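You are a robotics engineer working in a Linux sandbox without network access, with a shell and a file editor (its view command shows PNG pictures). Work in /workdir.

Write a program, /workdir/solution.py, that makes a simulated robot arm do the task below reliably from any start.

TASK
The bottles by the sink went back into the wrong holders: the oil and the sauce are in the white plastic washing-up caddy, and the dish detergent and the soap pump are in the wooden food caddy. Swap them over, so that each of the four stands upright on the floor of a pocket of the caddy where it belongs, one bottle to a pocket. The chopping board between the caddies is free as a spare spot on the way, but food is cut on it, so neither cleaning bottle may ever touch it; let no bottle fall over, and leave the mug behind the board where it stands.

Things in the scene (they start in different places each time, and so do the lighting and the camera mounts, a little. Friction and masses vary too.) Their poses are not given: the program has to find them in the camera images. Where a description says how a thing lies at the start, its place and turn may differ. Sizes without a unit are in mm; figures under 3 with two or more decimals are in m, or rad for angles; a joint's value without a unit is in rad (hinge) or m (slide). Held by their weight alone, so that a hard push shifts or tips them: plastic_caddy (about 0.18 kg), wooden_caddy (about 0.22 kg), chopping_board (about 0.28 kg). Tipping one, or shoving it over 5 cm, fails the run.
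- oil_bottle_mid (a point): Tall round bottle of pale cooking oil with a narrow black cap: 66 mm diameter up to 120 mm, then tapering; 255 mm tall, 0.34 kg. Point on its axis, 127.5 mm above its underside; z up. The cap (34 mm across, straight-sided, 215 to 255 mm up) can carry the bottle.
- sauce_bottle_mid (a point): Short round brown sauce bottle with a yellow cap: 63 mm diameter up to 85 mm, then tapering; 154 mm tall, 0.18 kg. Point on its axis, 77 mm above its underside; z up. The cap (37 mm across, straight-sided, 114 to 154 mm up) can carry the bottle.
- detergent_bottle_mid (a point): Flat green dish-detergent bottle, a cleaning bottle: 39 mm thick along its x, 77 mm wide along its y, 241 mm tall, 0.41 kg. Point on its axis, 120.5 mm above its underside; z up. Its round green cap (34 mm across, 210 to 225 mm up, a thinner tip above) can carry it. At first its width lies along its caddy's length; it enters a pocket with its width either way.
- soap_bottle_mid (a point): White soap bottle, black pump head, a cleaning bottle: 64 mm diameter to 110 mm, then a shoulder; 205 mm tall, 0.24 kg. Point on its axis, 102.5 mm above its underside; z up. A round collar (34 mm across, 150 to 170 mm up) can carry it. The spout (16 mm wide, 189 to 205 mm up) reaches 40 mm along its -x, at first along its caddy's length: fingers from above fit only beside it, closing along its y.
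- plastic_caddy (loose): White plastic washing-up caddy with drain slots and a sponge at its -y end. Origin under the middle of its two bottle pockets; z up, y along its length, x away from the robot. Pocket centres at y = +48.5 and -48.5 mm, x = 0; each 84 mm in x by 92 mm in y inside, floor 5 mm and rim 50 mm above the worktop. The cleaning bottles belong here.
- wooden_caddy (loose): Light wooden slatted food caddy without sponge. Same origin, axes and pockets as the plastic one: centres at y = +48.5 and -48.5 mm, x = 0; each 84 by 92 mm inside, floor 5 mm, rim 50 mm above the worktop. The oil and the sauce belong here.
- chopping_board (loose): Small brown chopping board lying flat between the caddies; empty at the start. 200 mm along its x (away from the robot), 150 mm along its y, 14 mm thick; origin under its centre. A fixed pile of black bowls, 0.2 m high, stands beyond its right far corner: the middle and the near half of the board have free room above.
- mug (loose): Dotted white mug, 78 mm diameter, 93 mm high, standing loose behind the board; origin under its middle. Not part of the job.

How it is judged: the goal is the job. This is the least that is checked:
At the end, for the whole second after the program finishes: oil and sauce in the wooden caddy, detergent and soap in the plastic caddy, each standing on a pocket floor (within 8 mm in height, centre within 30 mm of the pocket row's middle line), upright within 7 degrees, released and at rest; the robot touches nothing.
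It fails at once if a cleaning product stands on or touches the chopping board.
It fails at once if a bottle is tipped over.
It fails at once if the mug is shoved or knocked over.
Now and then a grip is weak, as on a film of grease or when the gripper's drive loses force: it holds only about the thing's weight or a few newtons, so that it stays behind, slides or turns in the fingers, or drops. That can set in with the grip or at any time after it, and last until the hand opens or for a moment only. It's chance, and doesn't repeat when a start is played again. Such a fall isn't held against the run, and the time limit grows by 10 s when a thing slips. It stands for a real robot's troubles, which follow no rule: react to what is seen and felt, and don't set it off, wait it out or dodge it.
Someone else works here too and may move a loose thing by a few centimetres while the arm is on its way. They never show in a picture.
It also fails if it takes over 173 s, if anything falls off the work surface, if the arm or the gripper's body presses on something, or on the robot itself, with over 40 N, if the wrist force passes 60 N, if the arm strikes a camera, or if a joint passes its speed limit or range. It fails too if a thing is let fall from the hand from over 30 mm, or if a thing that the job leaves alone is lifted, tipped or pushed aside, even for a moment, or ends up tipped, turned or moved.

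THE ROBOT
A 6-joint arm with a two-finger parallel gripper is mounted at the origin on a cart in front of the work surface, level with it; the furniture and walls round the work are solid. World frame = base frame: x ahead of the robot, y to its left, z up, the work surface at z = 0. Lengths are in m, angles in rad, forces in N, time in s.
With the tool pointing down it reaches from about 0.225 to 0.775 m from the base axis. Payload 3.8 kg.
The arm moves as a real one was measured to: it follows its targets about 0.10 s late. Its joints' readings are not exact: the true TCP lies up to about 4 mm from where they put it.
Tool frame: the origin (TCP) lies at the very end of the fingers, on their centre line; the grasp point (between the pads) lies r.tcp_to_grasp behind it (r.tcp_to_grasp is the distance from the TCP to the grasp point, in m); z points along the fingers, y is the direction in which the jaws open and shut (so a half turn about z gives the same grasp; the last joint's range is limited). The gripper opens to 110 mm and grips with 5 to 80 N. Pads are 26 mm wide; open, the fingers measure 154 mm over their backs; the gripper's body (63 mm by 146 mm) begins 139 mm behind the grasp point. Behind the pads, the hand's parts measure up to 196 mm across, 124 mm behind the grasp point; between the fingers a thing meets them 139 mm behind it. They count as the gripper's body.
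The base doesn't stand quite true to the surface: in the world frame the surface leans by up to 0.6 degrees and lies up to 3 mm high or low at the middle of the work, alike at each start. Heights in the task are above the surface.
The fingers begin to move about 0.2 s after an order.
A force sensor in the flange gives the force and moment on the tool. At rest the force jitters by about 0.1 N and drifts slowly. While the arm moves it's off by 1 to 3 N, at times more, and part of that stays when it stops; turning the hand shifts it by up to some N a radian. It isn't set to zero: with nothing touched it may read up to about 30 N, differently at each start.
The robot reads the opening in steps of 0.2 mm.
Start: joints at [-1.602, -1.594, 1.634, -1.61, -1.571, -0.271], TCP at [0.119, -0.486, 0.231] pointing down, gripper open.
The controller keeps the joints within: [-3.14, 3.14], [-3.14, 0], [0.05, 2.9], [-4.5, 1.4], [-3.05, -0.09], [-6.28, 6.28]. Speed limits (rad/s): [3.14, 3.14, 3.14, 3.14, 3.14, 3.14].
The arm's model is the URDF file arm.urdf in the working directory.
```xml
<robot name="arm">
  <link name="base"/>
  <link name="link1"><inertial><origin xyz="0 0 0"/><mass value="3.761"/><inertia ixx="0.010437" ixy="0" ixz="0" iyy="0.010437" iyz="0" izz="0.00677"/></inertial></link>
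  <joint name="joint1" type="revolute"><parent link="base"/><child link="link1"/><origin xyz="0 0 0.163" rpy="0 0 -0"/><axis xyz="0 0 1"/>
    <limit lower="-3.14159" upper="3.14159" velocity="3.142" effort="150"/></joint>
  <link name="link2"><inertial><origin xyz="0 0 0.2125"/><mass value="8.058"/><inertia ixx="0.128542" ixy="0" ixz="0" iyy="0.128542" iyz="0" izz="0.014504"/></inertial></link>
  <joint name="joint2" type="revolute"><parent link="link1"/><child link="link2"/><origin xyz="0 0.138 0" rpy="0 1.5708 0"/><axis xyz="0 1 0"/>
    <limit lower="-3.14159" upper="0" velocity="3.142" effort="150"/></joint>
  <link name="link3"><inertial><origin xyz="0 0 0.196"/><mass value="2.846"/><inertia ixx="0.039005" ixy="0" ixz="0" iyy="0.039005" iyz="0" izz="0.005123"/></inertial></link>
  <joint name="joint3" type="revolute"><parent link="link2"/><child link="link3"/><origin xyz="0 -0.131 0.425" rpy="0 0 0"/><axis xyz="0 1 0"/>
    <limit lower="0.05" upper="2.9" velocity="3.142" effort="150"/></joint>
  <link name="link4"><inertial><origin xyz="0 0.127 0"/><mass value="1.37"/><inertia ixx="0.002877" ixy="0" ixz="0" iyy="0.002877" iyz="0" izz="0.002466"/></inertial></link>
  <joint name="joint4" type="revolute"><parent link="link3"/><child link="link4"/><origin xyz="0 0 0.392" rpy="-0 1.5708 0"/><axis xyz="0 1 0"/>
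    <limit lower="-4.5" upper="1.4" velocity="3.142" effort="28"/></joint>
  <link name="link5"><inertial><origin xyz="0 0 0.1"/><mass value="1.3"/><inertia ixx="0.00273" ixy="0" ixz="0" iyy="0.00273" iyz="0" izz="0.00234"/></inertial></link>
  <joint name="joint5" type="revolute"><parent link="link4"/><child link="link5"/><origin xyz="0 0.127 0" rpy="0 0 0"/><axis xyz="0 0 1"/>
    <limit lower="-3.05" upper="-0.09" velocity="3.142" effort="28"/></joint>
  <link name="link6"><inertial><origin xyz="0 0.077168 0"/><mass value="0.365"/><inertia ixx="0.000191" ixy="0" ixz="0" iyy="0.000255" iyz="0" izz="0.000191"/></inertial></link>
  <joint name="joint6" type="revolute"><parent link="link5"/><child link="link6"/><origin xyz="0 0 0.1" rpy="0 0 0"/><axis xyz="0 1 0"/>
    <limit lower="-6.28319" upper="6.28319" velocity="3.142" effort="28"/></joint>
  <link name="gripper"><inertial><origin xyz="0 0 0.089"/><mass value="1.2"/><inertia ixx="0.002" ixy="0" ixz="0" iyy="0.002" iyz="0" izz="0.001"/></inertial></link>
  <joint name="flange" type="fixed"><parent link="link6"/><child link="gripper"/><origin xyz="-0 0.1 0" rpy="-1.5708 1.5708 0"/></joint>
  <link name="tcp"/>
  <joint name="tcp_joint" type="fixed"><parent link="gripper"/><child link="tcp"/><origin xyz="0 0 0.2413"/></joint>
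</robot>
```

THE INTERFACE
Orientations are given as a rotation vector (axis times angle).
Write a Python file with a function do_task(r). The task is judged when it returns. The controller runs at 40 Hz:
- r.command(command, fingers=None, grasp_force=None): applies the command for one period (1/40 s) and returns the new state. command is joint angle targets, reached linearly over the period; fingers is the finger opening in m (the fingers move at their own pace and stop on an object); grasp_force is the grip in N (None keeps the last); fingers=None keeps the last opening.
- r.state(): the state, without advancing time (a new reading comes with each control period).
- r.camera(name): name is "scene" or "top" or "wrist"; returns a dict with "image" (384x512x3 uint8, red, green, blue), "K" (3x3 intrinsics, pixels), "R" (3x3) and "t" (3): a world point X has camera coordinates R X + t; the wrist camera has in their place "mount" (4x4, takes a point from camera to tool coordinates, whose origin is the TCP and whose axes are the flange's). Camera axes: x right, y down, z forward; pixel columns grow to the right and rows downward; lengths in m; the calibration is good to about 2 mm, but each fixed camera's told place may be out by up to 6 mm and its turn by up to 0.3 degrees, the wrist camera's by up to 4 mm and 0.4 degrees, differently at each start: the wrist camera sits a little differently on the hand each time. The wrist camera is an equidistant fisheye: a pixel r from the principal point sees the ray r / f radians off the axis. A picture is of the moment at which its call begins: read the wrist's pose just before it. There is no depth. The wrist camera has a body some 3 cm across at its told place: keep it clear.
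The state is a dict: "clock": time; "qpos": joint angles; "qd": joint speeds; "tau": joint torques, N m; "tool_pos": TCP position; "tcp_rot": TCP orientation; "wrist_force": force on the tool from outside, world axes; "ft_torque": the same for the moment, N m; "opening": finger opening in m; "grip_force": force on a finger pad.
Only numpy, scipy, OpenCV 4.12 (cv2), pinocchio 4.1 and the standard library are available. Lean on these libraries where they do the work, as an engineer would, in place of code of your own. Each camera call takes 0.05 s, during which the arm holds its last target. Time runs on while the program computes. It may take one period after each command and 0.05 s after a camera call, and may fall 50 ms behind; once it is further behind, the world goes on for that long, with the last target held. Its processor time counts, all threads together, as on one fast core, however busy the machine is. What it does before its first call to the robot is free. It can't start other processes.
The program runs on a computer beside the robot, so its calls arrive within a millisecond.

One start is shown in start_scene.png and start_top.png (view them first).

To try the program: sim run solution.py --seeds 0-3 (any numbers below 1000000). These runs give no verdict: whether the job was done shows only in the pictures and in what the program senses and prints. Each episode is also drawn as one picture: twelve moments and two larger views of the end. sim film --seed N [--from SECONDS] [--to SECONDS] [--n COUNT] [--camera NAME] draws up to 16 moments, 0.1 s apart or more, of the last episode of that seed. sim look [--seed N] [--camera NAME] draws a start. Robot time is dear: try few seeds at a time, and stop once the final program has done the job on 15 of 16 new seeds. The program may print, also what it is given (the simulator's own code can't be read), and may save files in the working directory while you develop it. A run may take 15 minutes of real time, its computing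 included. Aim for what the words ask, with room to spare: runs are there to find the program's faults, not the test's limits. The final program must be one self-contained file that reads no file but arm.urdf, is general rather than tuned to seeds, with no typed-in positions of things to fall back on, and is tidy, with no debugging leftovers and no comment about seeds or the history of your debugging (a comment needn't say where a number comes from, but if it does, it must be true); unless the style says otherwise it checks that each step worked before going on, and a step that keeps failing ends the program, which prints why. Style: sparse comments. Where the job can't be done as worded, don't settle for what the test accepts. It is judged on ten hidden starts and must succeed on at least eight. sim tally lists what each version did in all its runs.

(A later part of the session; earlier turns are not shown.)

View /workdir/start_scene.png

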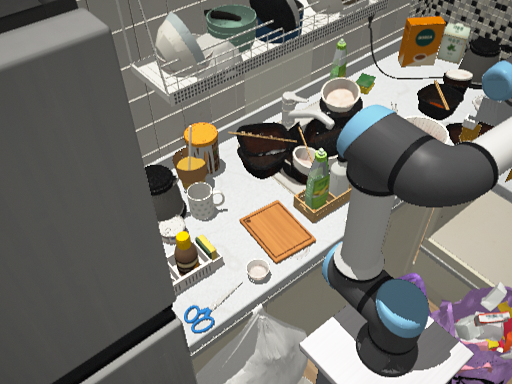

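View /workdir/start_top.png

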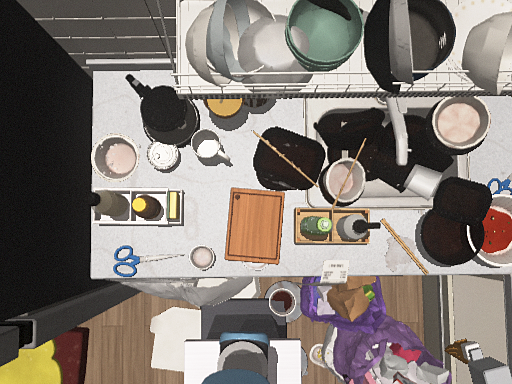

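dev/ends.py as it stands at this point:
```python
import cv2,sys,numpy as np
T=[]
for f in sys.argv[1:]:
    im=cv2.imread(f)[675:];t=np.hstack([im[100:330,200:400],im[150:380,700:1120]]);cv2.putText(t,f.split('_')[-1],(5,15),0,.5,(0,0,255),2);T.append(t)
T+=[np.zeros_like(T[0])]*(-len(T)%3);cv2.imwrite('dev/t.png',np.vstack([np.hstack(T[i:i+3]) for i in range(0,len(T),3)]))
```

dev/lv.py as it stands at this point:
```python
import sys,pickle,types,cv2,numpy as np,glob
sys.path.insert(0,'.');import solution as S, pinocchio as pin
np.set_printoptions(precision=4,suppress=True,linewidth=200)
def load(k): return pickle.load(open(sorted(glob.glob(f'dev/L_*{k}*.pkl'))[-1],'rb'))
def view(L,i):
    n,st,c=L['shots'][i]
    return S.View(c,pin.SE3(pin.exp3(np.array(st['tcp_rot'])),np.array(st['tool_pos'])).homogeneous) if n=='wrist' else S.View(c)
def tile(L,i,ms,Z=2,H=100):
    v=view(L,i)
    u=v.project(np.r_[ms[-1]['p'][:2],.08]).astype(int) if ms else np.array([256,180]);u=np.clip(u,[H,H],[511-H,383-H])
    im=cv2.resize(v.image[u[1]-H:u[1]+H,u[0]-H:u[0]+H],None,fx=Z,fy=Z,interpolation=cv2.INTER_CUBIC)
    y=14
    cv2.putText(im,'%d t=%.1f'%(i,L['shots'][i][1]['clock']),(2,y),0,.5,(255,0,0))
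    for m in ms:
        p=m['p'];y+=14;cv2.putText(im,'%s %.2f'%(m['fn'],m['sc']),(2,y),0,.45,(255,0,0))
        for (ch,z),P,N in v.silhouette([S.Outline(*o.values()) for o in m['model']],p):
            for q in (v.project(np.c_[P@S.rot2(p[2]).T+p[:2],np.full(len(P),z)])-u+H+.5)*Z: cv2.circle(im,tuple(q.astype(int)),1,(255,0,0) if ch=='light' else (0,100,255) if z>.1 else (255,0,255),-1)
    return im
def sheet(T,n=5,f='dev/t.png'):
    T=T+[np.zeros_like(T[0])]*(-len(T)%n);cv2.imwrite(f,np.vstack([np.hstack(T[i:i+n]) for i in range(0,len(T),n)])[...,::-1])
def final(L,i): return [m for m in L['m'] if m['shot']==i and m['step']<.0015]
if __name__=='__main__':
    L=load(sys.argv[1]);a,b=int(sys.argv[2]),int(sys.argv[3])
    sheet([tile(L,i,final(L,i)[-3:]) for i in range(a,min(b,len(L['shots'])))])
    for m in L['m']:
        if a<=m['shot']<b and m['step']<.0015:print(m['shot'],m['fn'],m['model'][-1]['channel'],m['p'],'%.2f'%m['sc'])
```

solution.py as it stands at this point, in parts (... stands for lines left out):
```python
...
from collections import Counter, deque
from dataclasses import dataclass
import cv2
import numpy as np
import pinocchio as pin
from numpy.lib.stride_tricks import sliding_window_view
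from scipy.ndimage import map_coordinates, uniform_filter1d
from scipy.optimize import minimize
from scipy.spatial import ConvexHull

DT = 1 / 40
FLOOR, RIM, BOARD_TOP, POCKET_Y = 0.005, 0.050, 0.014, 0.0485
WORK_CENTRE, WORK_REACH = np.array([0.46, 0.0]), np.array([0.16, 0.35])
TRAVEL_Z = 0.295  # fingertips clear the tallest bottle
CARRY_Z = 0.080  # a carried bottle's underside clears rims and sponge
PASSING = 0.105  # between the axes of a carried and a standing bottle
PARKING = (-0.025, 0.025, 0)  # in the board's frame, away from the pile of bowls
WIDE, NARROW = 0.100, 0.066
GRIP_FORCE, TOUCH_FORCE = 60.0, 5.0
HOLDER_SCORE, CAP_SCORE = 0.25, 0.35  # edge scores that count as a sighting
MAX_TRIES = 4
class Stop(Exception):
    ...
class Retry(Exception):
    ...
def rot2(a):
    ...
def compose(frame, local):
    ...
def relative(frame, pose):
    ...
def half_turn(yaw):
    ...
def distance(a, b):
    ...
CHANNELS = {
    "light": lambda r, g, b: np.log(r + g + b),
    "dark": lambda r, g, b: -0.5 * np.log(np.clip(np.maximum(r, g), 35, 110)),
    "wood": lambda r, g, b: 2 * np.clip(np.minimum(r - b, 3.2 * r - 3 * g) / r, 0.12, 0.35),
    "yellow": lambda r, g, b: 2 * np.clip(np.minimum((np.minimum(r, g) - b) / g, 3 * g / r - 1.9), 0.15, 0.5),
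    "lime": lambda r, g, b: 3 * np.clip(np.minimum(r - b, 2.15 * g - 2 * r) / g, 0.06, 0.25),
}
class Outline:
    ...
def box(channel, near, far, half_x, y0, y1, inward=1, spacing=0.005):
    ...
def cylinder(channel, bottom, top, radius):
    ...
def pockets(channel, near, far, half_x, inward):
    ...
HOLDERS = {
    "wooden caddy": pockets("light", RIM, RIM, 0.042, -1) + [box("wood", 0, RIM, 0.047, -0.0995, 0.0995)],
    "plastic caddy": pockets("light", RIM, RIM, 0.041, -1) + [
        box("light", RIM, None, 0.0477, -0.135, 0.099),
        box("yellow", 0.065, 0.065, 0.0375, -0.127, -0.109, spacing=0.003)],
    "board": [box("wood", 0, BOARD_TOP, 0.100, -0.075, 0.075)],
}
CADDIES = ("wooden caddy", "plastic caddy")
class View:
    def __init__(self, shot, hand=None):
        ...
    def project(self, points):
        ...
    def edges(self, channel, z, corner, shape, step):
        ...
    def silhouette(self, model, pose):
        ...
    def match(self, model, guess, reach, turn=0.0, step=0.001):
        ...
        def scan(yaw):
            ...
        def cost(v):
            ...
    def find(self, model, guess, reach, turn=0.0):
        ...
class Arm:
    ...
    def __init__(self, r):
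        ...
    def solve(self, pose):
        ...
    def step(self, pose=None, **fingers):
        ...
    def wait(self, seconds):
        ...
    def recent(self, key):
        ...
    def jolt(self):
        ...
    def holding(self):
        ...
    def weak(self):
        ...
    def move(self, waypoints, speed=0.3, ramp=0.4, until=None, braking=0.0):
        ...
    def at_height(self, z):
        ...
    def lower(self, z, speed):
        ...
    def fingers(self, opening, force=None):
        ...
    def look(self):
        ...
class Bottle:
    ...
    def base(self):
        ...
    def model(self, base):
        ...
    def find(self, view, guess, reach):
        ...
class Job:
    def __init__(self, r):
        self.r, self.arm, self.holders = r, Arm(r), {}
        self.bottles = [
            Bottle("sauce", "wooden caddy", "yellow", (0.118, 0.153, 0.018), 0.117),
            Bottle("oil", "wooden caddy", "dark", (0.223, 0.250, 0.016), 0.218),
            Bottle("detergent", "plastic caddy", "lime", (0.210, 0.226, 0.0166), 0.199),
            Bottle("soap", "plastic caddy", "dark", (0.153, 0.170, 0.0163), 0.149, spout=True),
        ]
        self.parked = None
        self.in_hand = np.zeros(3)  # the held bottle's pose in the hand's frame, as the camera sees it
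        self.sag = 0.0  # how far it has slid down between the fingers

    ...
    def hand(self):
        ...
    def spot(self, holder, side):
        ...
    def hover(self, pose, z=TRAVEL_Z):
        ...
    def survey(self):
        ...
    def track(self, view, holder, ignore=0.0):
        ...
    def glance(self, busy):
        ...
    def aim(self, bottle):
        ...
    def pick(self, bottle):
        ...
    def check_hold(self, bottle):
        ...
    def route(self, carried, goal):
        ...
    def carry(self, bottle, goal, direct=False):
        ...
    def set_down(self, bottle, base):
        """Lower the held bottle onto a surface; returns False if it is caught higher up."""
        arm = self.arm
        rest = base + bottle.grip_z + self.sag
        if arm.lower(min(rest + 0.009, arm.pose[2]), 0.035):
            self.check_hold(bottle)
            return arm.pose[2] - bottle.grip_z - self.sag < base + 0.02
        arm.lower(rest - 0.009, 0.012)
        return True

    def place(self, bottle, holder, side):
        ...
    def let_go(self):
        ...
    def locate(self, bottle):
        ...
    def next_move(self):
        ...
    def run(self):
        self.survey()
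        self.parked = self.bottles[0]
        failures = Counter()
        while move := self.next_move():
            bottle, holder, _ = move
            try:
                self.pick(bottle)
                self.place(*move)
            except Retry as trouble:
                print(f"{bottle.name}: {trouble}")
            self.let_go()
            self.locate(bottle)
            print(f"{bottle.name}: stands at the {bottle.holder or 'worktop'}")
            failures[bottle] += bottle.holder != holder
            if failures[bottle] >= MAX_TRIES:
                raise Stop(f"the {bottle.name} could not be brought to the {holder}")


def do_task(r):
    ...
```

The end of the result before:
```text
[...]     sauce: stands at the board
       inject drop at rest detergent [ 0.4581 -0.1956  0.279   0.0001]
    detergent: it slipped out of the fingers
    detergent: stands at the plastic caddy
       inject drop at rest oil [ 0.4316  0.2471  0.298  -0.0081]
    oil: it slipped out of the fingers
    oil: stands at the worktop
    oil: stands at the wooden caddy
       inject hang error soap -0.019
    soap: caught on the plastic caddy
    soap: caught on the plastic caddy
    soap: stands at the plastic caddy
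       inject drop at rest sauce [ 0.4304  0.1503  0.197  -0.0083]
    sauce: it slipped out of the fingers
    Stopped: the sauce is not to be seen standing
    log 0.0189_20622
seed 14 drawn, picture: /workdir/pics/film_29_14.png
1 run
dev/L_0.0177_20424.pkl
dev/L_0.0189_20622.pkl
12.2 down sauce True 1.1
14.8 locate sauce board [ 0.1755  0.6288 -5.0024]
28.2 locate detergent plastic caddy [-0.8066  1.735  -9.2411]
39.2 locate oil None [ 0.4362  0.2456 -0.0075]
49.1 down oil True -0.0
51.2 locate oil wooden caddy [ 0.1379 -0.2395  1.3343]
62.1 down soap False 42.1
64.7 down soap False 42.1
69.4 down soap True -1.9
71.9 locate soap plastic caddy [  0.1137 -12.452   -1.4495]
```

```bash
cd /workdir; python - <<'E'
exec(open('dev/lv.py').read().split("if __name__")[0])
T=[]
for k in('20424','20622'):
    L=load(k);n=len(L['shots']);T+=[tile(L,i,final(L,i)[-1:],1,190) for i in range(n-5,n)]
sheet(T)
E
```

View /workdir/dev/t.png

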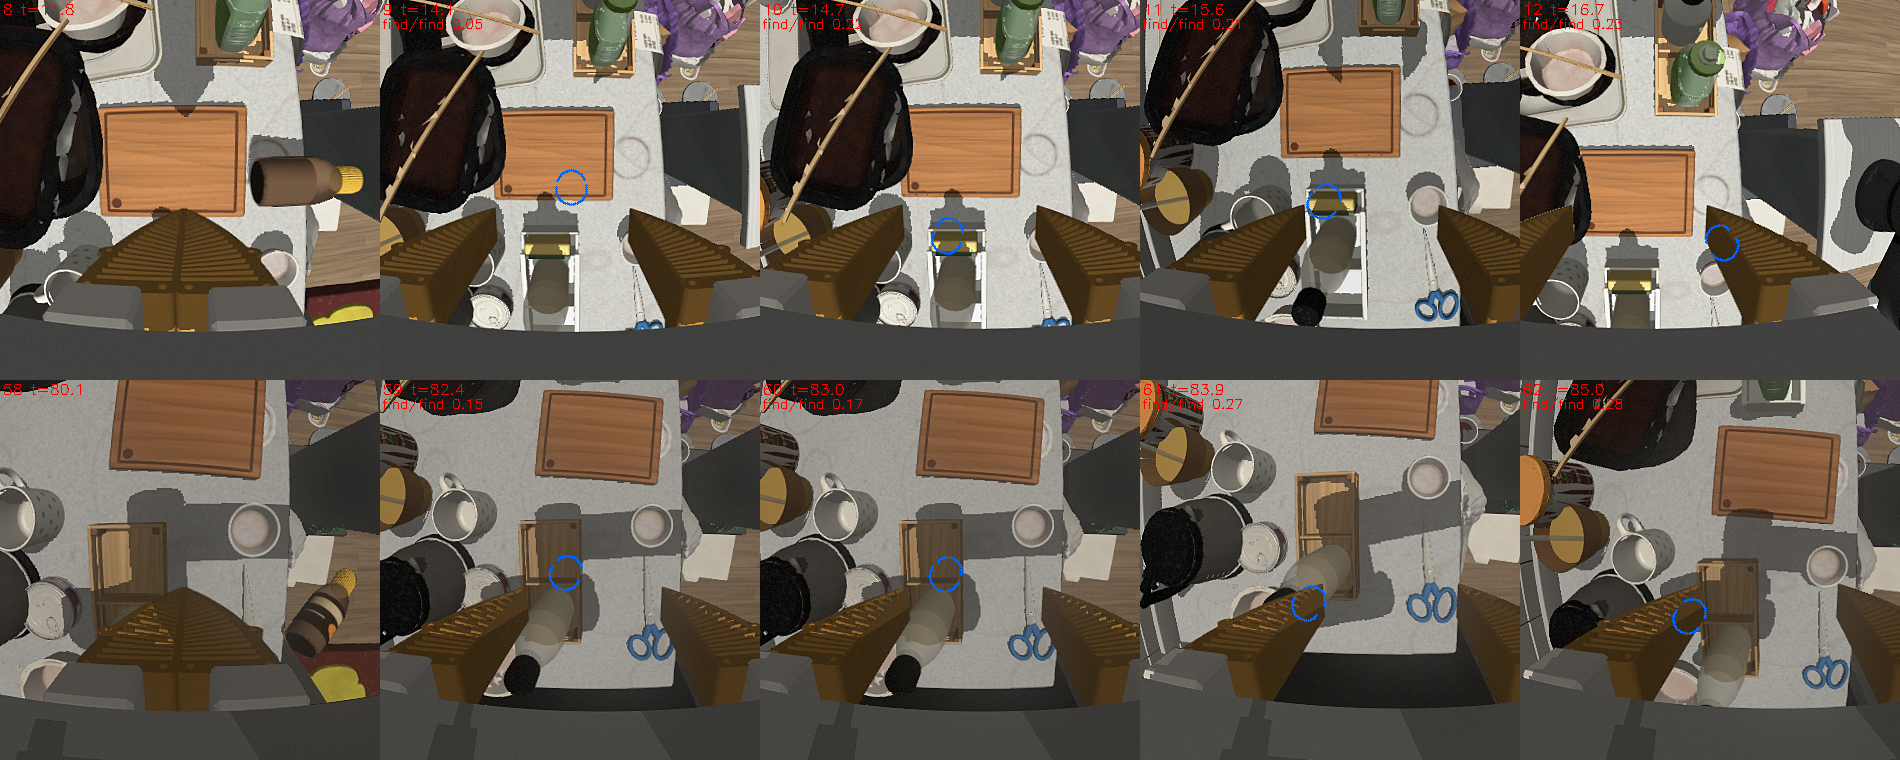

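```bash
cd /workdir; python - <<'E'
s=open('/workdir/solution.py').read()
def rep(a,b):
    global s
    assert s.count(a)==1,a
    s=s.replace(a,b)
rep("        self.parked = None\n","        self.parked = self.bottles[0]\n")
rep("        self.parked = self.bottles[0]\n        failures","        failures")
rep('''        rest = base + bottle.grip_z + self.sag
        if arm.lower(min(rest + 0.009, arm.pose[2]), 0.035):
            self.check_hold(bottle)
            return arm.pose[2] - bottle.grip_z - self.sag < base + 0.02
        arm.lower(rest - 0.009, 0.012)
''','''        rest = base + bottle.grip_z
        if arm.lower(min(rest + self.sag + 0.009, arm.pose[2]), 0.035):
            self.check_hold(bottle)
            return arm.pose[2] - self.sag < rest + 0.02
        arm.lower(rest - 0.009, 0.012)
''')
rep('''f"{bottle.name}: stands at the {bottle.holder or 'worktop'}"''','''f"{bottle.name}: standing ({bottle.holder or 'worktop'})"''')
rep("WORK_CENTRE, WORK_REACH = np.array([0.46, 0.0]), np.array([0.16, 0.35])","WORK_CENTRE, WORK_REACH = np.array([0.46, 0.0]), np.array([0.16, 0.35])  # the area searched")
import re
s=re.sub(r"# -{20,} \w+\n\n","",s)
open('/workdir/solution.py','w').write(s)
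E
cat solution.py; awk 'length>120' solution.py; python -m pyflakes solution.py 2>&1 | head -3
```

```text
"""Swap the food and the cleaning bottles between two caddies, parking one food bottle on the board."""
from collections import Counter, deque
from dataclasses import dataclass

import cv2
import numpy as np
import pinocchio as pin
from numpy.lib.stride_tricks import sliding_window_view
from scipy.ndimage import map_coordinates, uniform_filter1d
from scipy.optimize import minimize
from scipy.spatial import ConvexHull

DT = 1 / 40
FLOOR, RIM, BOARD_TOP, POCKET_Y = 0.005, 0.050, 0.014, 0.0485
WORK_CENTRE, WORK_REACH = np.array([0.46, 0.0]), np.array([0.16, 0.35])  # the area searched
TRAVEL_Z = 0.295  # fingertips clear the tallest bottle
CARRY_Z = 0.080  # a carried bottle's underside clears rims and sponge
PASSING = 0.105  # between the axes of a carried and a standing bottle
PARKING = (-0.025, 0.025, 0)  # in the board's frame, away from the pile of bowls
WIDE, NARROW = 0.100, 0.066
GRIP_FORCE, TOUCH_FORCE = 60.0, 5.0
HOLDER_SCORE, CAP_SCORE = 0.25, 0.35  # edge scores that count as a sighting
MAX_TRIES = 4


class Stop(Exception):
    """The job cannot go on."""


class Retry(Exception):
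    """A step failed in a way that a fresh look may mend."""


def rot2(a):
    return np.array([[np.cos(a), -np.sin(a)], [np.sin(a), np.cos(a)]])


def compose(frame, local):
    """Planar poses are (x, y, yaw)."""
    return frame + np.r_[rot2(frame[2]) @ local[:2], local[2]]


def relative(frame, pose):
    return np.r_[rot2(-frame[2]) @ (pose - frame)[:2], pose[2] - frame[2]]


def half_turn(yaw):
    return (yaw + np.pi / 2) % np.pi - np.pi / 2


def distance(a, b):
    return np.linalg.norm(a[:2] - b[:2])


CHANNELS = {
    "light": lambda r, g, b: np.log(r + g + b),
    "dark": lambda r, g, b: -0.5 * np.log(np.clip(np.maximum(r, g), 35, 110)),
    "wood": lambda r, g, b: 2 * np.clip(np.minimum(r - b, 3.2 * r - 3 * g) / r, 0.12, 0.35),
    "yellow": lambda r, g, b: 2 * np.clip(np.minimum((np.minimum(r, g) - b) / g, 3 * g / r - 1.9), 0.15, 0.5),
    "lime": lambda r, g, b: 3 * np.clip(np.minimum(r - b, 2.15 * g - 2 * r) / g, 0.06, 0.25),
}


@dataclass
class Outline:
    """Level contour across which a channel rises along the normals.

    It lies at height `near` where the camera is behind the normal and at `far` elsewhere (None: hidden).
    """
    channel: str
    near: float
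    far: float
    points: np.ndarray
    normals: np.ndarray


def box(channel, near, far, half_x, y0, y1, inward=1, spacing=0.005):
    corners = np.array([(half_x, y0), (half_x, y1), (-half_x, y1), (-half_x, y0)])
    points, normals = [], []
    for a, b in zip(corners, np.roll(corners, -1, axis=0)):
        density = 2 if a[1] == b[1] else 1  # only the cross edges fix a caddy along its length
        side = np.linspace(a, b, int(density * distance(a, b) / spacing) + 1)[1:-1]
        points += list(side)
        normals += [inward * rot2(np.pi / 2) @ (b - a) / distance(a, b)] * len(side)
    return Outline(channel, near, far, np.array(points), np.array(normals))


def cylinder(channel, bottom, top, radius):
    a = np.linspace(0, 2 * np.pi, 48, endpoint=False)
    outward = np.c_[np.cos(a), np.sin(a)]
    return Outline(channel, bottom, top, radius * outward, -outward)


def pockets(channel, near, far, half_x, inward):
    return [box(channel, near, far, half_x, y - 0.0465, y + 0.0465, inward) for y in (-POCKET_Y, POCKET_Y)]


HOLDERS = {
    "wooden caddy": pockets("light", RIM, RIM, 0.042, -1) + [box("wood", 0, RIM, 0.047, -0.0995, 0.0995)],
    "plastic caddy": pockets("light", RIM, RIM, 0.041, -1) + [
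        box("light", RIM, None, 0.0477, -0.135, 0.099),
        box("yellow", 0.065, 0.065, 0.0375, -0.127, -0.109, spacing=0.003)],
    "board": [box("wood", 0, BOARD_TOP, 0.100, -0.075, 0.075)],
}
CADDIES = ("wooden caddy", "plastic caddy")


class View:
    def __init__(self, shot, hand=None):
        self.image, self.K, self.fisheye = shot["image"], shot["K"], hand is not None
        if self.fisheye:
            placement = hand @ shot["mount"]
            self.R, self.eye = placement[:3, :3].T, placement[:3, 3]
        else:
            self.R, self.eye = shot["R"], -shot["R"].T @ shot["t"]

    def project(self, points):
        p = (points - self.eye) @ self.R.T
        if self.fisheye:
            radius = np.hypot(p[..., 0], p[..., 1]) + 1e-9
            scale = np.arctan2(radius, p[..., 2]) / radius
        else:
            scale = 1 / p[..., 2]
        return p[..., :2] * scale[..., None] * np.diag(self.K)[:2] + self.K[:2, 2]

    def edges(self, channel, z, corner, shape, step):
        """Softly normalised gradient of a channel on the level plane at height z."""
        x, y = corner[:, None, None] + step * np.indices(shape)
        pixels = self.project(np.stack([x, y, np.full(shape, z)], -1)).astype(np.float32)
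        plane = cv2.remap(self.image, pixels, None, cv2.INTER_LINEAR, borderMode=cv2.BORDER_REPLICATE)
        value = CHANNELS[channel](*cv2.split(plane.astype(np.float32) + 8))
        gradient = np.array(np.gradient(cv2.GaussianBlur(value, (0, 0), 1.0)))
        return gradient / (np.hypot(*gradient) + 0.04)

    def silhouette(self, model, pose):
        eye = rot2(-pose[2]) @ (self.eye[:2] - pose[:2])
        for part in model:
            behind = np.sum(part.normals * (eye - part.points), axis=1) < 0
            for z, chosen in ((part.near, behind), (part.far, ~behind)):
                if z is not None and chosen.any():
                    yield (part.channel, z), part.points[chosen], part.normals[chosen]

    def match(self, model, guess, reach, turn=0.0, step=0.001):
        """Best (x, y, yaw) of a model near a guess, and its edge score (at most 1)."""
        parts = list(self.silhouette(model, guess))
        count = int(turn / (0.02 + 10 * step))
        yaws = guess[2] + np.linspace(-turn, turn, 2 * count + 1)
        every = np.vstack([points for _, points, _ in parts])
        pad = (np.max([np.abs(every @ rot2(a).T).max(0) for a in yaws], axis=0) / step).astype(int) + 3
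        cells = np.ceil(np.broadcast_to(reach, 2) / step).astype(int)
        corner, shape = guess[:2] - (cells + pad) * step, tuple(2 * (cells + pad) + 1)
        fields = {key: self.edges(*key, corner, shape, step) for key in {part[0] for part in parts}}

        def scan(yaw):
            total = np.zeros(2 * cells + 1, np.float32)
            for key, points, normals in parts:
                i, j = (np.rint(points @ rot2(yaw).T / step).astype(int) + pad).T
                shifts = sliding_window_view(fields[key], total.shape, axis=(1, 2))[:, i, j]
                total += np.tensordot((rot2(yaw) @ normals.T).astype(np.float32), shifts)
            return total

        def cost(v):
            spin, total = rot2(v[2] / 100 if turn else guess[2]), 0.0
            for key, points, normals in parts:
                at = spin @ points.T / step + (v[:2] + pad)[:, None]
                total += sum(n @ map_coordinates(f, at, order=1) for n, f in zip(spin @ normals.T, fields[key]))
            return -total / len(every)

        scores = np.array([scan(a) for a in yaws])
        k, i, j = np.unravel_index(scores.argmax(), scores.shape)
        start = np.array([i, j, 100 * yaws[k]])[:3 if turn else 2]
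        simplex = start + 0.7 * np.eye(len(start) + 1, len(start))
        best = minimize(cost, start, method="Nelder-Mead", options=dict(initial_simplex=simplex, xatol=0.1, fatol=1e-3))
        return np.r_[guess[:2] + (best.x[:2] - cells) * step, best.x[2] / 100 if turn else guess[2]], -best.fun

    def find(self, model, guess, reach, turn=0.0):
        rough, _ = self.match(model, guess, reach, turn, step=0.002)
        return self.match(model, rough, 0.004, min(turn, 0.035))


class Arm:
    """Moves the downward-pointing hand; poses are (x, y, z, yaw), the jaws closing along the yaw direction."""

    def __init__(self, r):
        self.model = pin.buildModelFromUrdf("arm.urdf")
        self.data, self.tcp = self.model.createData(), self.model.getFrameId("tcp")
        self.r, self.state = r, r.state()
        self.q = np.array(self.state["qpos"])
        jaws = pin.exp3(np.array(self.state["tcp_rot"]))[:, 1]
        self.pose = np.r_[self.state["tool_pos"], np.arctan2(jaws[1], jaws[0])]
        self.history = deque([self.state] * 16, maxlen=16)

    def solve(self, pose):
        c, s = np.cos(pose[3]), np.sin(pose[3])
        turn, q = np.array([[-s, c, 0], [c, s, 0], [0, 0, -1.0]]), self.q
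        for _ in range(3):
            jacobian = pin.computeFrameJacobian(self.model, self.data, q, self.tcp, pin.LOCAL_WORLD_ALIGNED)
            now = pin.updateFramePlacement(self.model, self.data, self.tcp)
            q = q + np.linalg.solve(jacobian, np.r_[pose[:3] - now.translation, pin.log3(turn @ now.rotation.T)])
        if np.abs(q - self.q).max() > 2.8 * DT:
            raise Stop(f"{pose[:3].round(3)} is out of reach")
        return q

    def step(self, pose=None, **fingers):
        if pose is not None:
            self.q, self.pose = self.solve(pose), np.array(pose)
        self.state = self.r.command(self.q, **fingers)
        self.history.append(self.state)

    def wait(self, seconds):
        for _ in range(round(seconds / DT)):
            self.step()

    def recent(self, key):
        return np.array([state[key] for state in self.history])

    def jolt(self):
        forces = self.recent("wrist_force")
        return forces[-1] - forces[:8].mean(axis=0)

    def holding(self):
        return self.state["opening"] > 0.005 and self.recent("grip_force")[-4:].max() > 0.3

    def weak(self):
        return self.recent("grip_force")[-3:].max() < 0.85 * GRIP_FORCE

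    def move(self, waypoints, speed=0.3, ramp=0.4, until=None, braking=0.0):
        """Follow a smoothed polyline; returns True if `until` cut it short."""
        knots = np.vstack([self.pose, waypoints])
        times = np.r_[0, np.cumsum(np.linalg.norm(np.diff(knots, axis=0) * [1, 1, 1, 0.3], axis=1))] / speed
        ticks = np.arange(-ramp / 2 - DT, times[-1] + ramp / 2 + 3 * DT, DT)
        path = np.column_stack([np.interp(ticks, times, column) for column in knots.T])
        for width in (round(ramp / DT), 3):
            path = uniform_filter1d(path, width, axis=0, mode="nearest")
        for i, pose in enumerate(path):
            self.step(pose)
            if np.linalg.norm(self.jolt()) > 25:
                raise Stop(f"the arm ran into something at {self.pose[:3].round(3)}")
            if until and until():
                for at in i + np.cumsum(np.linspace(1, 0, round(braking / DT))):
                    self.step(np.array([np.interp(at, range(len(path)), column) for column in path.T]))
                return True
        return False

    def at_height(self, z):
        return np.r_[self.pose[:2], z, self.pose[3]]

    def lower(self, z, speed):
        """Descend to z or until something resists; returns True on contact."""
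        touched = self.move([self.at_height(z)], speed, 0.15, lambda: self.jolt()[2] > TOUCH_FORCE)
        if touched:
            self.step(self.at_height(self.state["tool_pos"][2] + 0.0003))
        return touched

    def fingers(self, opening, force=None):
        self.step(fingers=opening, grasp_force=force)
        self.wait(0.35)
        for _ in range(60):
            if np.ptp(self.recent("opening")[-4:]) < 0.0005:
                break
            self.step()

    def look(self):
        for _ in range(12):
            if np.linalg.norm(self.state["tool_pos"] - self.pose[:3]) < 0.0005:
                break
            self.step()
        state = self.r.state()
        hand = pin.SE3(pin.exp3(np.array(state["tcp_rot"])), np.array(state["tool_pos"]))
        return View(self.r.camera("wrist"), hand.homogeneous)


@dataclass(eq=False)
class Bottle:
    name: str
    home: str
    colour: str
    cap: tuple  # bottom, top and radius as the camera sees them
    grip_z: float  # fingertip height above the underside
    spout: bool = False
    pose: np.ndarray = None
    holder: str = None
    side: int = 0

    @property
    def base(self):
        return {None: 0.0, "board": BOARD_TOP}.get(self.holder, FLOOR)

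    def model(self, base):
        bottom, top, radius = self.cap
        parts = [cylinder(self.colour, base + bottom, base + top, radius)]
        if self.spout:
            parts.append(box(self.colour, base + 0.191, base + 0.205, 0.0077, -0.040, 0.011, spacing=0.003))
        return parts

    def find(self, view, guess, reach):
        if not self.spout:
            return view.find(self.model(self.base), guess, reach)
        fits = [view.find(self.model(self.base), guess + (0, 0, flip), reach, 0.4) for flip in (0, np.pi)]
        return max(fits, key=lambda fit: fit[1])


class Job:
    def __init__(self, r):
        self.r, self.arm, self.holders = r, Arm(r), {}
        self.bottles = [
            Bottle("sauce", "wooden caddy", "yellow", (0.118, 0.153, 0.018), 0.117),
            Bottle("oil", "wooden caddy", "dark", (0.223, 0.250, 0.016), 0.218),
            Bottle("detergent", "plastic caddy", "lime", (0.210, 0.226, 0.0166), 0.199),
            Bottle("soap", "plastic caddy", "dark", (0.153, 0.170, 0.0163), 0.149, spout=True),
        ]
        self.parked = self.bottles[0]
        self.in_hand = np.zeros(3)  # the held bottle's pose in the hand's frame, as the camera sees it
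        self.sag = 0.0  # how far it has slid down between the fingers

    @property
    def hand(self):
        return self.arm.pose[[0, 1, 3]]

    def spot(self, holder, side):
        return compose(self.holders[holder], PARKING if holder == "board" else (0, side * POCKET_Y, 0))

    def hover(self, pose, z=TRAVEL_Z):
        above = np.r_[pose[:2], TRAVEL_Z, half_turn(pose[2])]
        self.arm.move([self.arm.at_height(TRAVEL_Z), above, np.r_[above[:2], z, above[3]]])

    def survey(self):
        top, middle = View(self.r.camera("top")), np.r_[WORK_CENTRE, 0]
        self.holders["board"], score = top.match(HOLDERS["board"], middle, (0.12, 0.15), 0.5, step=0.003)
        if score < HOLDER_SCORE:
            raise Stop("the chopping board is not to be seen")
        for caddy in CADDIES:
            pair = [b for b in self.bottles if b.home != caddy]
            layouts = []
            for half in (1, -1):
                guess = middle + (0, half * WORK_REACH[1] * 0.65, 0)
                frame, score = top.match(HOLDERS[caddy], guess, WORK_REACH * (1, 0.45), 0.3, step=0.0025)
                for sides in ((1, -1), (-1, 1)):
                    caps = [top.match(b.model(FLOOR), compose(frame, (0, side * POCKET_Y, 0)), 0.022, step=0.002)[1]
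                            for b, side in zip(pair, sides)]
                    layouts.append((np.mean([score, *caps]), frame, sides))
            score, self.holders[caddy], sides = max(layouts, key=lambda layout: layout[0])
            if score < CAP_SCORE:
                raise Stop(f"the {caddy} and its bottles are not to be seen")
            for bottle, side in zip(pair, sides):
                bottle.holder, bottle.side, bottle.pose = caddy, side, self.spot(caddy, side)

    def track(self, view, holder, ignore=0.0):
        """Update a holder and the bottles in it; returns whether it was seen."""
        before = self.holders[holder]
        pose, score = view.find(HOLDERS[holder], before, 0.06, 0.3)
        if distance(pose, before) > 0.005:
            unmoved = view.match(HOLDERS[holder], before, 0.003, 0.035)
            if unmoved[1] > 0.85 * score:
                pose, score = unmoved
        # The hand hides much of a holder, so less evidence will do where it was expected.
        seen = score > HOLDER_SCORE * (0.6 if distance(pose, before) < 0.005 else 1)
        if seen and distance(pose, before) >= ignore:
            self.holders[holder] = pose
            for bottle in self.bottles:
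                if bottle.holder == holder:
                    bottle.pose = compose(pose, relative(before, bottle.pose))
        return seen

    def glance(self, busy):
        """Catch up from overhead with what was moved away from the hand; small shifts are camera error."""
        top = View(self.r.camera("top"))
        for holder in HOLDERS:
            if holder != busy.holder:
                self.track(top, holder, ignore=0.02)
        for bottle in self.bottles:
            if bottle is not busy and bottle.holder not in CADDIES:
                pose, score = bottle.find(top, bottle.pose, 0.06)
                if score > 0.5 and distance(pose, bottle.pose) > 0.015:
                    bottle.pose = pose

    def aim(self, bottle):
        """Look at a standing bottle; returns the hand pose that grips it."""
        view = self.arm.look()
        if bottle.holder:
            self.track(view, bottle.holder)
        pose, score = bottle.find(view, bottle.pose, 0.03)
        if score < CAP_SCORE:
            raise Retry("it is not where it was")
        bottle.pose = pose
        # The jaws centre a cap, so the offset seen across them in the last grip is the camera's error.
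        return compose(np.r_[pose[:2], half_turn(pose[2])], (-self.in_hand[0], 0, 0))

    def pick(self, bottle):
        arm, z = self.arm, bottle.base + bottle.grip_z
        arm.step(fingers=WIDE)
        self.hover(bottle.pose)
        grip = self.aim(bottle)
        arm.step(fingers=NARROW)
        self.hover(grip, z + 0.07)
        self.glance(bottle)
        grip = self.aim(bottle)
        arm.move([np.r_[grip[:2], z + 0.07, grip[2]]], 0.1, 0.15)
        if arm.lower(z, 0.05):
            raise Retry("the fingers met something on the way down")
        if distance(self.aim(bottle), grip) > 0.004:
            raise Retry("it was moved")
        arm.fingers(0.0, GRIP_FORCE)
        if not 0.019 < arm.state["opening"] < 0.042 or arm.weak():
            raise Retry("the grip is poor")
        pose, score = arm.look().match(bottle.model(bottle.base), bottle.pose, 0.006)
        if score < CAP_SCORE:
            raise Retry("its cap is not between the fingers")
        self.in_hand, self.sag = relative(self.hand, pose), 0.0
        weakened = arm.move([arm.at_height(CARRY_Z + bottle.grip_z)], 0.15, 0.3, arm.weak, braking=0.1)
        self.check_hold(bottle)
        if weakened or arm.weak() or self.sag > 0.006:
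            self.set_down(bottle, bottle.base)
            raise Retry("the grip gave way in the lift")
        bottle.holder, bottle.side = None, 0

    def check_hold(self, bottle):
        """Make sure that the bottle is still held and measure its sag; returns the view."""
        view = self.arm.look()
        bottle.pose = compose(self.hand, self.in_hand)
        if not self.arm.holding():
            raise Retry("it slipped out of the fingers")
        base = self.arm.pose[2] - bottle.grip_z
        fits = {sag: view.match(bottle.model(base - sag), bottle.pose, 0.004) for sag in (0, 0.012, 0.024, 0.036)}
        sag = max(fits, key=lambda s: fits[s][1])
        pose, score = fits[sag]
        if score > CAP_SCORE:
            # The lower the cap hangs, the nearer it appears to the point below the camera.
            eye = np.r_[view.eye[:2], self.hand[2]]
            depth = view.eye[2] - (base - sag + np.mean(bottle.cap[:2]))
            self.sag = sag + depth * (relative(eye, bottle.pose)[1] / relative(eye, pose)[1] - 1)
        return view

    def route(self, carried, goal):
        """Shortest way to the goal that passes the standing bottles on the robot's side."""
        start = self.hand[:2]
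        low, high = sorted((start[1], goal[1]))
        points = [start, goal[:2], (2.0, low - 0.001), (2.0, high + 0.001)]
        a = np.linspace(0.5 * np.pi, 1.5 * np.pi, 17)
        for other in self.bottles:
            if other is not carried:
                ring = other.pose[:2] + PASSING * np.c_[np.cos(a), np.sin(a)]
                points += [p for p in ring if low < p[1] < high]
        way = [points[i] for i in ConvexHull(points).vertices if i > 3]
        return sorted(way, key=lambda p: abs(p[1] - start[1])) + [goal[:2]]

    def carry(self, bottle, goal, direct=False):
        """Take the held bottle to a goal, pausing whenever the fingers give; returns the view from there."""
        arm, goal = self.arm, compose(goal, (*-self.in_hand[:2], 0))
        for _ in range(MAX_TRIES):
            z, opening = CARRY_Z + bottle.grip_z + max(self.sag, 0), arm.state["opening"]
            if z > arm.pose[2] + 0.005:
                arm.move([arm.at_height(z)], 0.1, 0.3)
            way = [goal[:2]] if direct else self.route(bottle, goal)
            length = np.cumsum(np.linalg.norm(np.diff([self.hand[:2]] + way, axis=0), axis=1))
            yaws = np.interp(length, (0, length[-1]), (self.hand[2], goal[2]))
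            gave = arm.move([np.r_[p, arm.pose[2], yaw] for p, yaw in zip(way, yaws)], 0.25, 0.35,
                            lambda: arm.state["opening"] < opening - 0.005, braking=0.2)
            view = self.check_hold(bottle)
            if not gave:
                return view
        raise Stop(f"the {bottle.name} keeps sliding in the fingers")

    def set_down(self, bottle, base):
        """Lower the held bottle onto a surface; returns False if it is caught higher up."""
        arm = self.arm
        rest = base + bottle.grip_z
        if arm.lower(min(rest + self.sag + 0.009, arm.pose[2]), 0.035):
            self.check_hold(bottle)
            return arm.pose[2] - self.sag < rest + 0.02
        arm.lower(rest - 0.009, 0.012)
        return True

    def place(self, bottle, holder, side):
        arm = self.arm
        view = self.carry(bottle, compose(self.spot(holder, side), (0 if holder == "board" else -PASSING, 0, 0)))
        self.track(view, holder)
        # A bottle that has turned in the fingers hangs off along the caddy, so later tries shift that way.
        for shift in (0, 0, 0.008, -0.008, 0.016, -0.016):
            for _ in range(MAX_TRIES):
                target = compose(self.spot(holder, side), (0, shift, 0))
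                seen = self.track(self.carry(bottle, target, direct=True), holder)
                if seen and distance(compose(self.spot(holder, side), (0, shift, 0)), target) < 0.002:
                    break
            else:
                raise Stop(f"the {holder} cannot be pinned down")
            if self.set_down(bottle, BOARD_TOP if holder == "board" else FLOOR):
                bottle.holder, bottle.side = holder, side
                return
            print(f"{bottle.name}: caught on the {holder}")
        raise Stop(f"the {bottle.name} does not go into the {holder}")

    def let_go(self):
        self.arm.wait(0.15)
        self.arm.fingers(NARROW)
        self.arm.move([self.arm.at_height(max(TRAVEL_Z, self.arm.pose[2]))], 0.2)
        self.arm.step(fingers=WIDE)

    def locate(self, bottle):
        """Find where a bottle has come to stand, and on what."""
        guess = bottle.pose
        for offset, reach in (((0, 0), 0.03), ((0, 0), 0.08), ((-0.03, 0.07), 0.12), ((0, -0.07), 0.12)):
            x, y = np.clip(guess[:2] + offset, WORK_CENTRE - WORK_REACH, WORK_CENTRE + WORK_REACH)
            self.hover((x, y, guess[2]))
            view = self.arm.look()
            nearest = min(HOLDERS, key=lambda h: distance(self.holders[h], guess))
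            self.track(view, nearest)
            pose, score = bottle.find(view, bottle.pose, reach)
            if score > CAP_SCORE:
                break
        else:
            raise Stop(f"the {bottle.name} is not to be seen standing")
        bottle.pose, bottle.holder, bottle.side = pose, None, 0
        for holder, frame in self.holders.items():
            x, y, _ = relative(frame, pose)
            if holder == "board":
                if abs(x) < 0.105 and abs(y) < 0.08:
                    bottle.holder = holder
            elif abs(x) < 0.028 and abs(abs(y) - POCKET_Y) < 0.025:
                bottle.holder, bottle.side = holder, int(np.sign(y))

    def next_move(self):
        astray = [b for b in self.bottles if b.holder != b.home]
        for bottle in sorted(astray, key=lambda b: (b is self.parked, b.side != 0)):
            free = {1, -1} - {b.side for b in self.bottles if b.holder == bottle.home}
            if free:
                return bottle, bottle.home, max(free)
            if bottle.holder != "board" and bottle is self.parked:
                return bottle, "board", 0
        return None

    def run(self):
        self.survey()
        failures = Counter()
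        while move := self.next_move():
            bottle, holder, _ = move
            try:
                self.pick(bottle)
                self.place(*move)
            except Retry as trouble:
                print(f"{bottle.name}: {trouble}")
            self.let_go()
            self.locate(bottle)
            print(f"{bottle.name}: standing ({bottle.holder or 'worktop'})")
            failures[bottle] += bottle.holder != holder
            if failures[bottle] >= MAX_TRIES:
                raise Stop(f"the {bottle.name} could not be brought to the {holder}")


def do_task(r):
    try:
        Job(r).run()
        print("All four bottles are in their caddies.")
    except Stop as reason:
        print("Stopped:", reason)
solution.py:475:9: local variable 'arm' is assigned to but never used
```

```bash
cd /workdir; python - <<'E'
s=open('/workdir/solution.py').read()
def rep(a,b):
    global s
    assert s.count(a)==1,a
    s=s.replace(a,b)
rep("        arm = self.arm\n        view = self.carry","        view = self.carry")
rep('''def pockets(channel, near, far, half_x, inward):
    return [box(channel, near, far, half_x, y - 0.0465, y + 0.0465, inward) for''','''def pocket_rims(half_x):
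    return [box("light", RIM, RIM, half_x, y - 0.0465, y + 0.0465, inward=-1) for''')
rep('pockets("light", RIM, RIM, 0.042, -1)','pocket_rims(0.042)')
rep('pockets("light", RIM, RIM, 0.041, -1)','pocket_rims(0.041)')
rep('''        if weakened or arm.weak() or self.sag > 0.006:
            self.set_down(bottle, bottle.base)
''','''        if (weakened or arm.weak() or self.sag > 0.006) and self.set_down(bottle, bottle.base):
''')
rep('''        """Descend to z or until something resists; returns True on contact."""
        touched = self.move([self.at_height(z)], speed, 0.15, lambda: self.jolt()[2] > TOUCH_FORCE)
        if touched:
            self.step(self.at_height(self.state["tool_pos"][2] + 0.0003))
        return touched
''','''        """Descend to z; returns True if stopped by a contact or by the fingers falling shut."""
        stopped = self.move([self.at_height(z)], speed, 0.15, lambda: self.jolt()[2] > TOUCH_FORCE or self.shut())
        if stopped:
            self.step(self.at_height(self.state["tool_pos"][2] + 0.0003))
        return stopped
''')
rep('''    def holding(self):
        return self.state["opening"] > 0.005 and''','''    def shut(self):
        return self.state["opening"] < 0.005

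    def holding(self):
        return not self.shut() and''')
rep("        return None\n\n    def run","        if astray:\n            raise Stop(\"no pocket can be freed\")\n        return None\n\n    def run")
open('/workdir/solution.py','w').write(s)
E
python -m pyflakes solution.py; awk 'length>120' solution.py; sim run solution.py --seeds 100-107 | grep -v -E "standing \((board|wooden|plastic)|printed|drawn"
```

```text
seed 100: ran (83.13 s, 1.38 s of it while the program computed)
  peaks (forces smoothed over 0.04 s; joint_speed as a share of its limit): {'wrist_N': 9.15, 'joint_speed': 0.27}
    oil: the grip gave way in the lift
    All four bottles are in their caddies.
seed 101: ran (75.62 s, 1.12 s of it while the program computed)
  peaks (forces smoothed over 0.04 s; joint_speed as a share of its limit): {'wrist_N': 8.62, 'joint_speed': 0.26}
    All four bottles are in their caddies.
seed 102: ran (76.52 s, 1.39 s of it while the program computed)
  peaks (forces smoothed over 0.04 s; joint_speed as a share of its limit): {'wrist_N': 8.5, 'joint_speed': 0.28}
    All four bottles are in their caddies.
seed 103: ran (76.84 s, 1.19 s of it while the program computed)
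  peaks (forces smoothed over 0.04 s; joint_speed as a share of its limit): {'wrist_N': 9.25, 'joint_speed': 0.3}
    All four bottles are in their caddies.
seed 104: ran (86.0 s, 1.07 s of it while the program computed)
  peaks (forces smoothed over 0.04 s; joint_speed as a share of its limit): {'wrist_N': 8.73, 'joint_speed': 0.31}
    sauce: the grip gave way in the lift
    All four bottles are in their caddies.
seed 105: ran (87.03 s, 1.51 s of it while the program computed)
  peaks (forces smoothed over 0.04 s; joint_speed as a share of its limit): {'wrist_N': 9.62, 'joint_speed': 0.32}
    sauce: the grip gave way in the lift
    All four bottles are in their caddies.
seed 106: ran (76.88 s, 1.23 s of it while the program computed)
  peaks (forces smoothed over 0.04 s; joint_speed as a share of its limit): {'wrist_N': 9.8, 'joint_speed': 0.29}
    All four bottles are in their caddies.
seed 107: ran (76.98 s, 0.9 s of it while the program computed)
  peaks (forces smoothed over 0.04 s; joint_speed as a share of its limit): {'wrist_N': 9.35, 'joint_speed': 0.31}
    All four bottles are in their caddies.
8 run
```

```bash
cd /workdir; sim run solution.py --seeds 108-115 | grep -v -E "standing \((board|wooden|plastic)|printed|drawn"; python dev/ends.py $(ls pics/film_*_1[01][0-9].png | sort -t_ -k3); sim tally solution.py
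```

View /workdir/dev/t.png

```text
seed 108: ran (79.47 s, 1.02 s of it while the program computed)
  peaks (forces smoothed over 0.04 s; joint_speed as a share of its limit): {'wrist_N': 8.02, 'joint_speed': 0.33}
    All four bottles are in their caddies.
seed 109: ran (77.68 s, 1.06 s of it while the program computed)
  peaks (forces smoothed over 0.04 s; joint_speed as a share of its limit): {'wrist_N': 6.47, 'joint_speed': 0.32}
    All four bottles are in their caddies.
seed 110: ran (76.34 s, 1.34 s of it while the program computed)
  peaks (forces smoothed over 0.04 s; joint_speed as a share of its limit): {'wrist_N': 7.41, 'joint_speed': 0.29}
    All four bottles are in their caddies.
seed 111: ran (78.33 s, 1.46 s of it while the program computed)
  peaks (forces smoothed over 0.04 s; joint_speed as a share of its limit): {'wrist_N': 9.06, 'joint_speed': 0.33}
    All four bottles are in their caddies.
seed 112: ran (77.04 s, 0.79 s of it while the program computed)
  peaks (forces smoothed over 0.04 s; joint_speed as a share of its limit): {'wrist_N': 8.34, 'joint_speed': 0.32}
    All four bottles are in their caddies.
seed 113: ran (77.38 s, 0.83 s of it while the program computed)
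  peaks (forces smoothed over 0.04 s; joint_speed as a share of its limit): {'wrist_N': 10.0, 'joint_speed': 0.33}
    All four bottles are in their caddies.
seed 114: ran (74.96 s, 0.71 s of it while the program computed)
  peaks (forces smoothed over 0.04 s; joint_speed as a share of its limit): {'wrist_N': 6.75, 'joint_speed': 0.27}
    All four bottles are in their caddies.
seed 115: ran (76.63 s, 0.8 s of it while the program computed)
  peaks (forces smoothed over 0.04 s; joint_speed as a share of its limit): {'wrist_N': 10.36, 'joint_speed': 0.3}
    All four bottles are in their caddies.
8 run
version 1, dev/cap.py: 8 runs, on seeds 0-7; peak wrist force 0 N, highest fall 0 mm, largest shift of a thing to be left alone 0 mm
version 2, dev/cap2.py: 3 runs, on seeds 4-6; peak wrist force 2 N, highest fall 0 mm, largest shift of a thing to be left alone 0 mm
version 3, dev/h.py: 2 runs, on seeds 0-1; peak wrist force 11 N, highest fall 0 mm, largest shift of a thing to be left alone 0 mm
version 4, dev/h.py: 12 runs, on seeds 1-12; peak wrist force 11 N, highest fall 0 mm, largest shift of a thing to be left alone 0 mm
version 5, dev/f1.py: 1 runs, on seeds 13; peak wrist force 3 N, highest fall 592 mm, largest shift of a thing to be left alone 0 mm
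version 6, dev/f3.py: 1 runs, on seeds 2; peak wrist force 10 N, highest fall 42 mm, largest shift of a thing to be left alone 0 mm
version 7, dev/f2.py: 1 runs, on seeds 14; peak wrist force 8 N, highest fall 0 mm, largest shift of a thing to be left alone 0 mm
version 8, dev/f1.py: 1 runs, on seeds 2; peak wrist force 3 N, highest fall 749 mm, largest shift of a thing to be left alone 0 mm
version 9, dev/f2.py: 1 runs, on seeds 14; peak wrist force 14 N, highest fall 813 mm, largest shift of a thing to be left alone 0 mm
version 10, solution.py as it stands: 16 runs, on seeds 100-115; peak wrist force 10 N, highest fall 0 mm, largest shift of a thing to be left alone 0 mm
```

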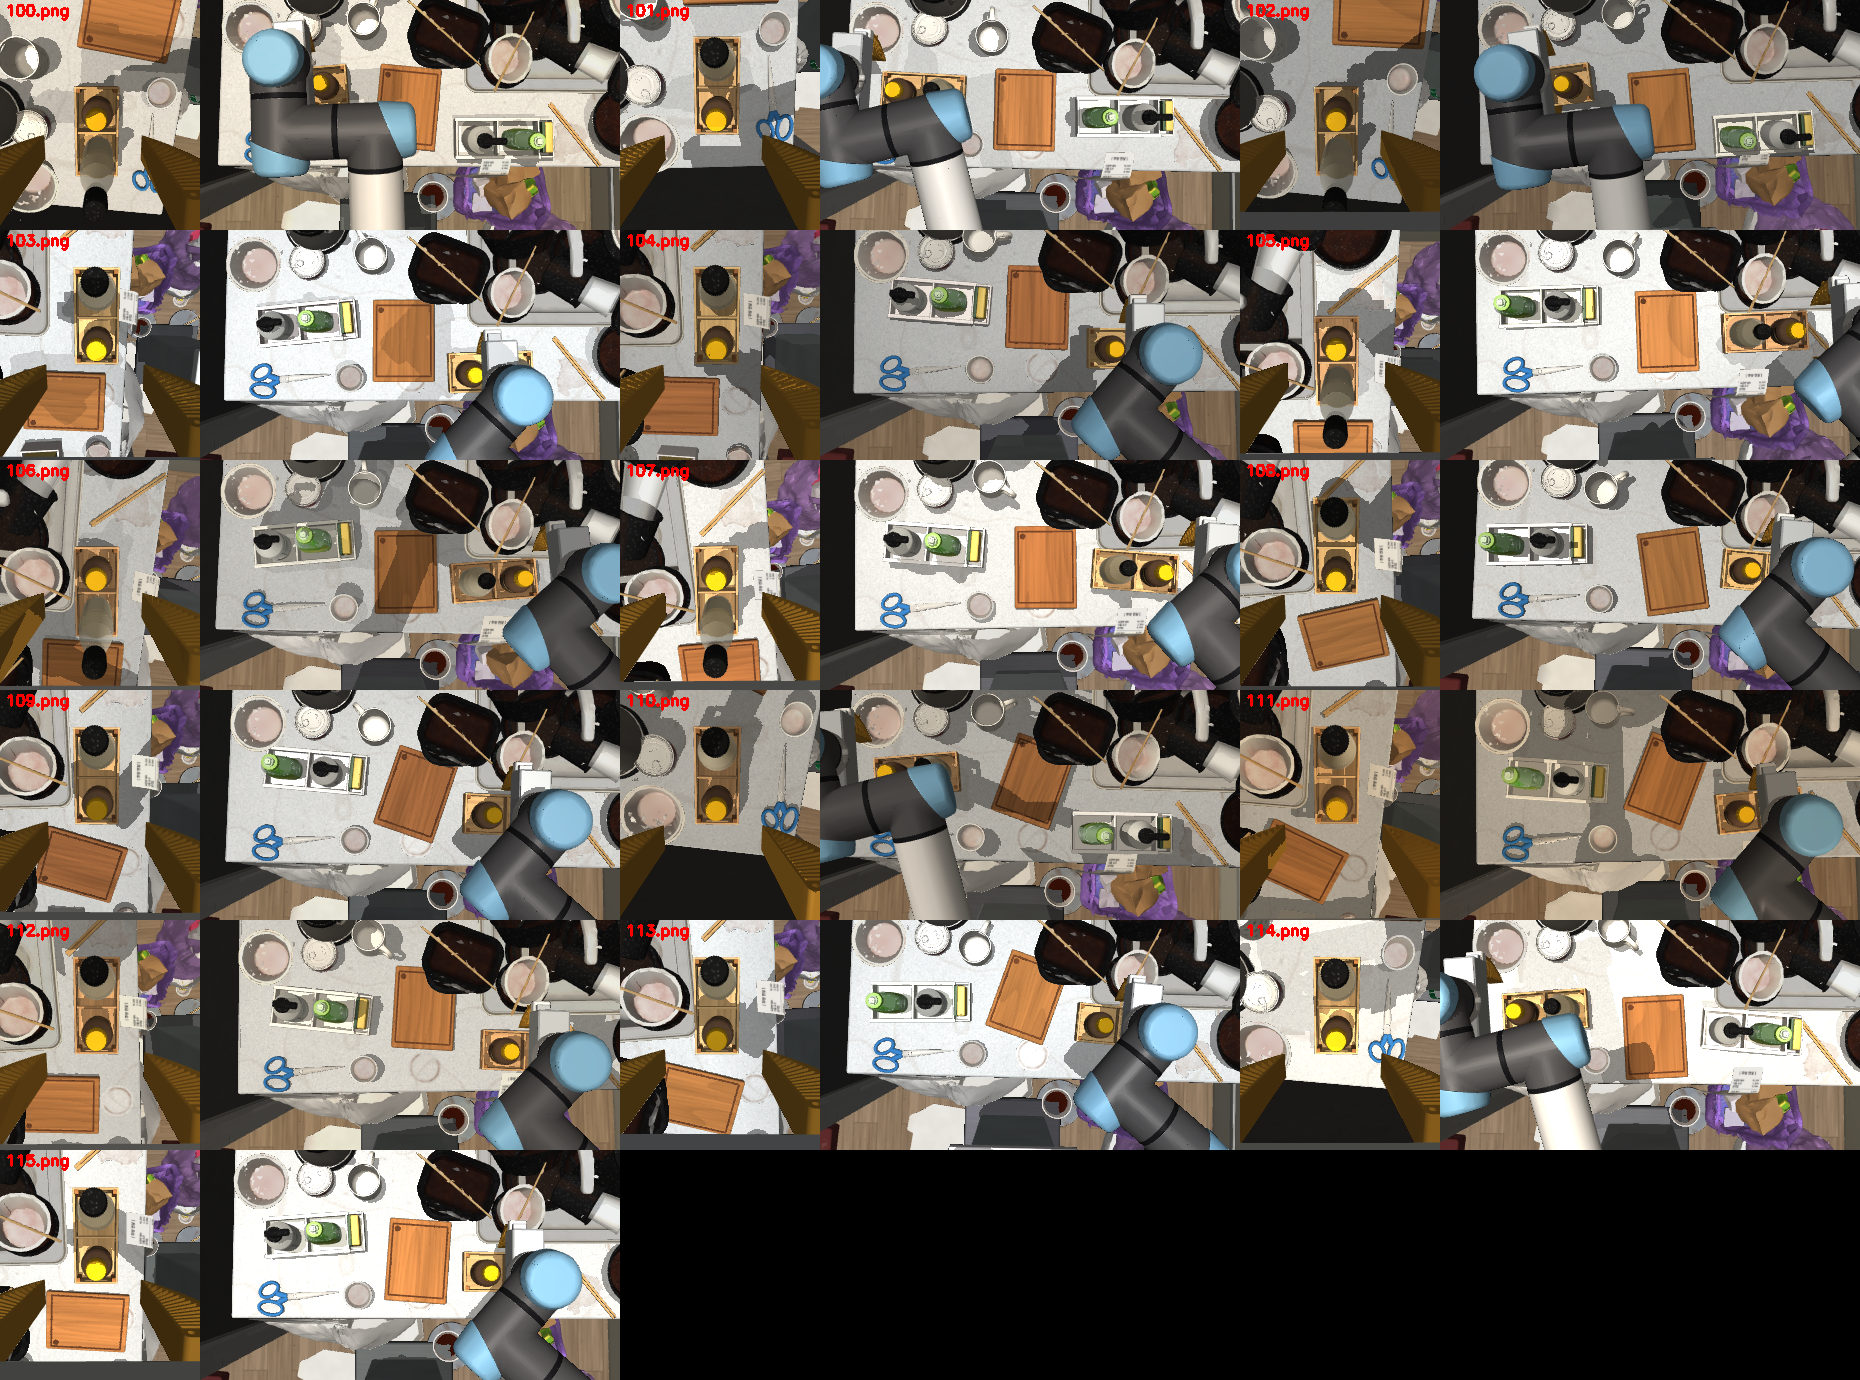

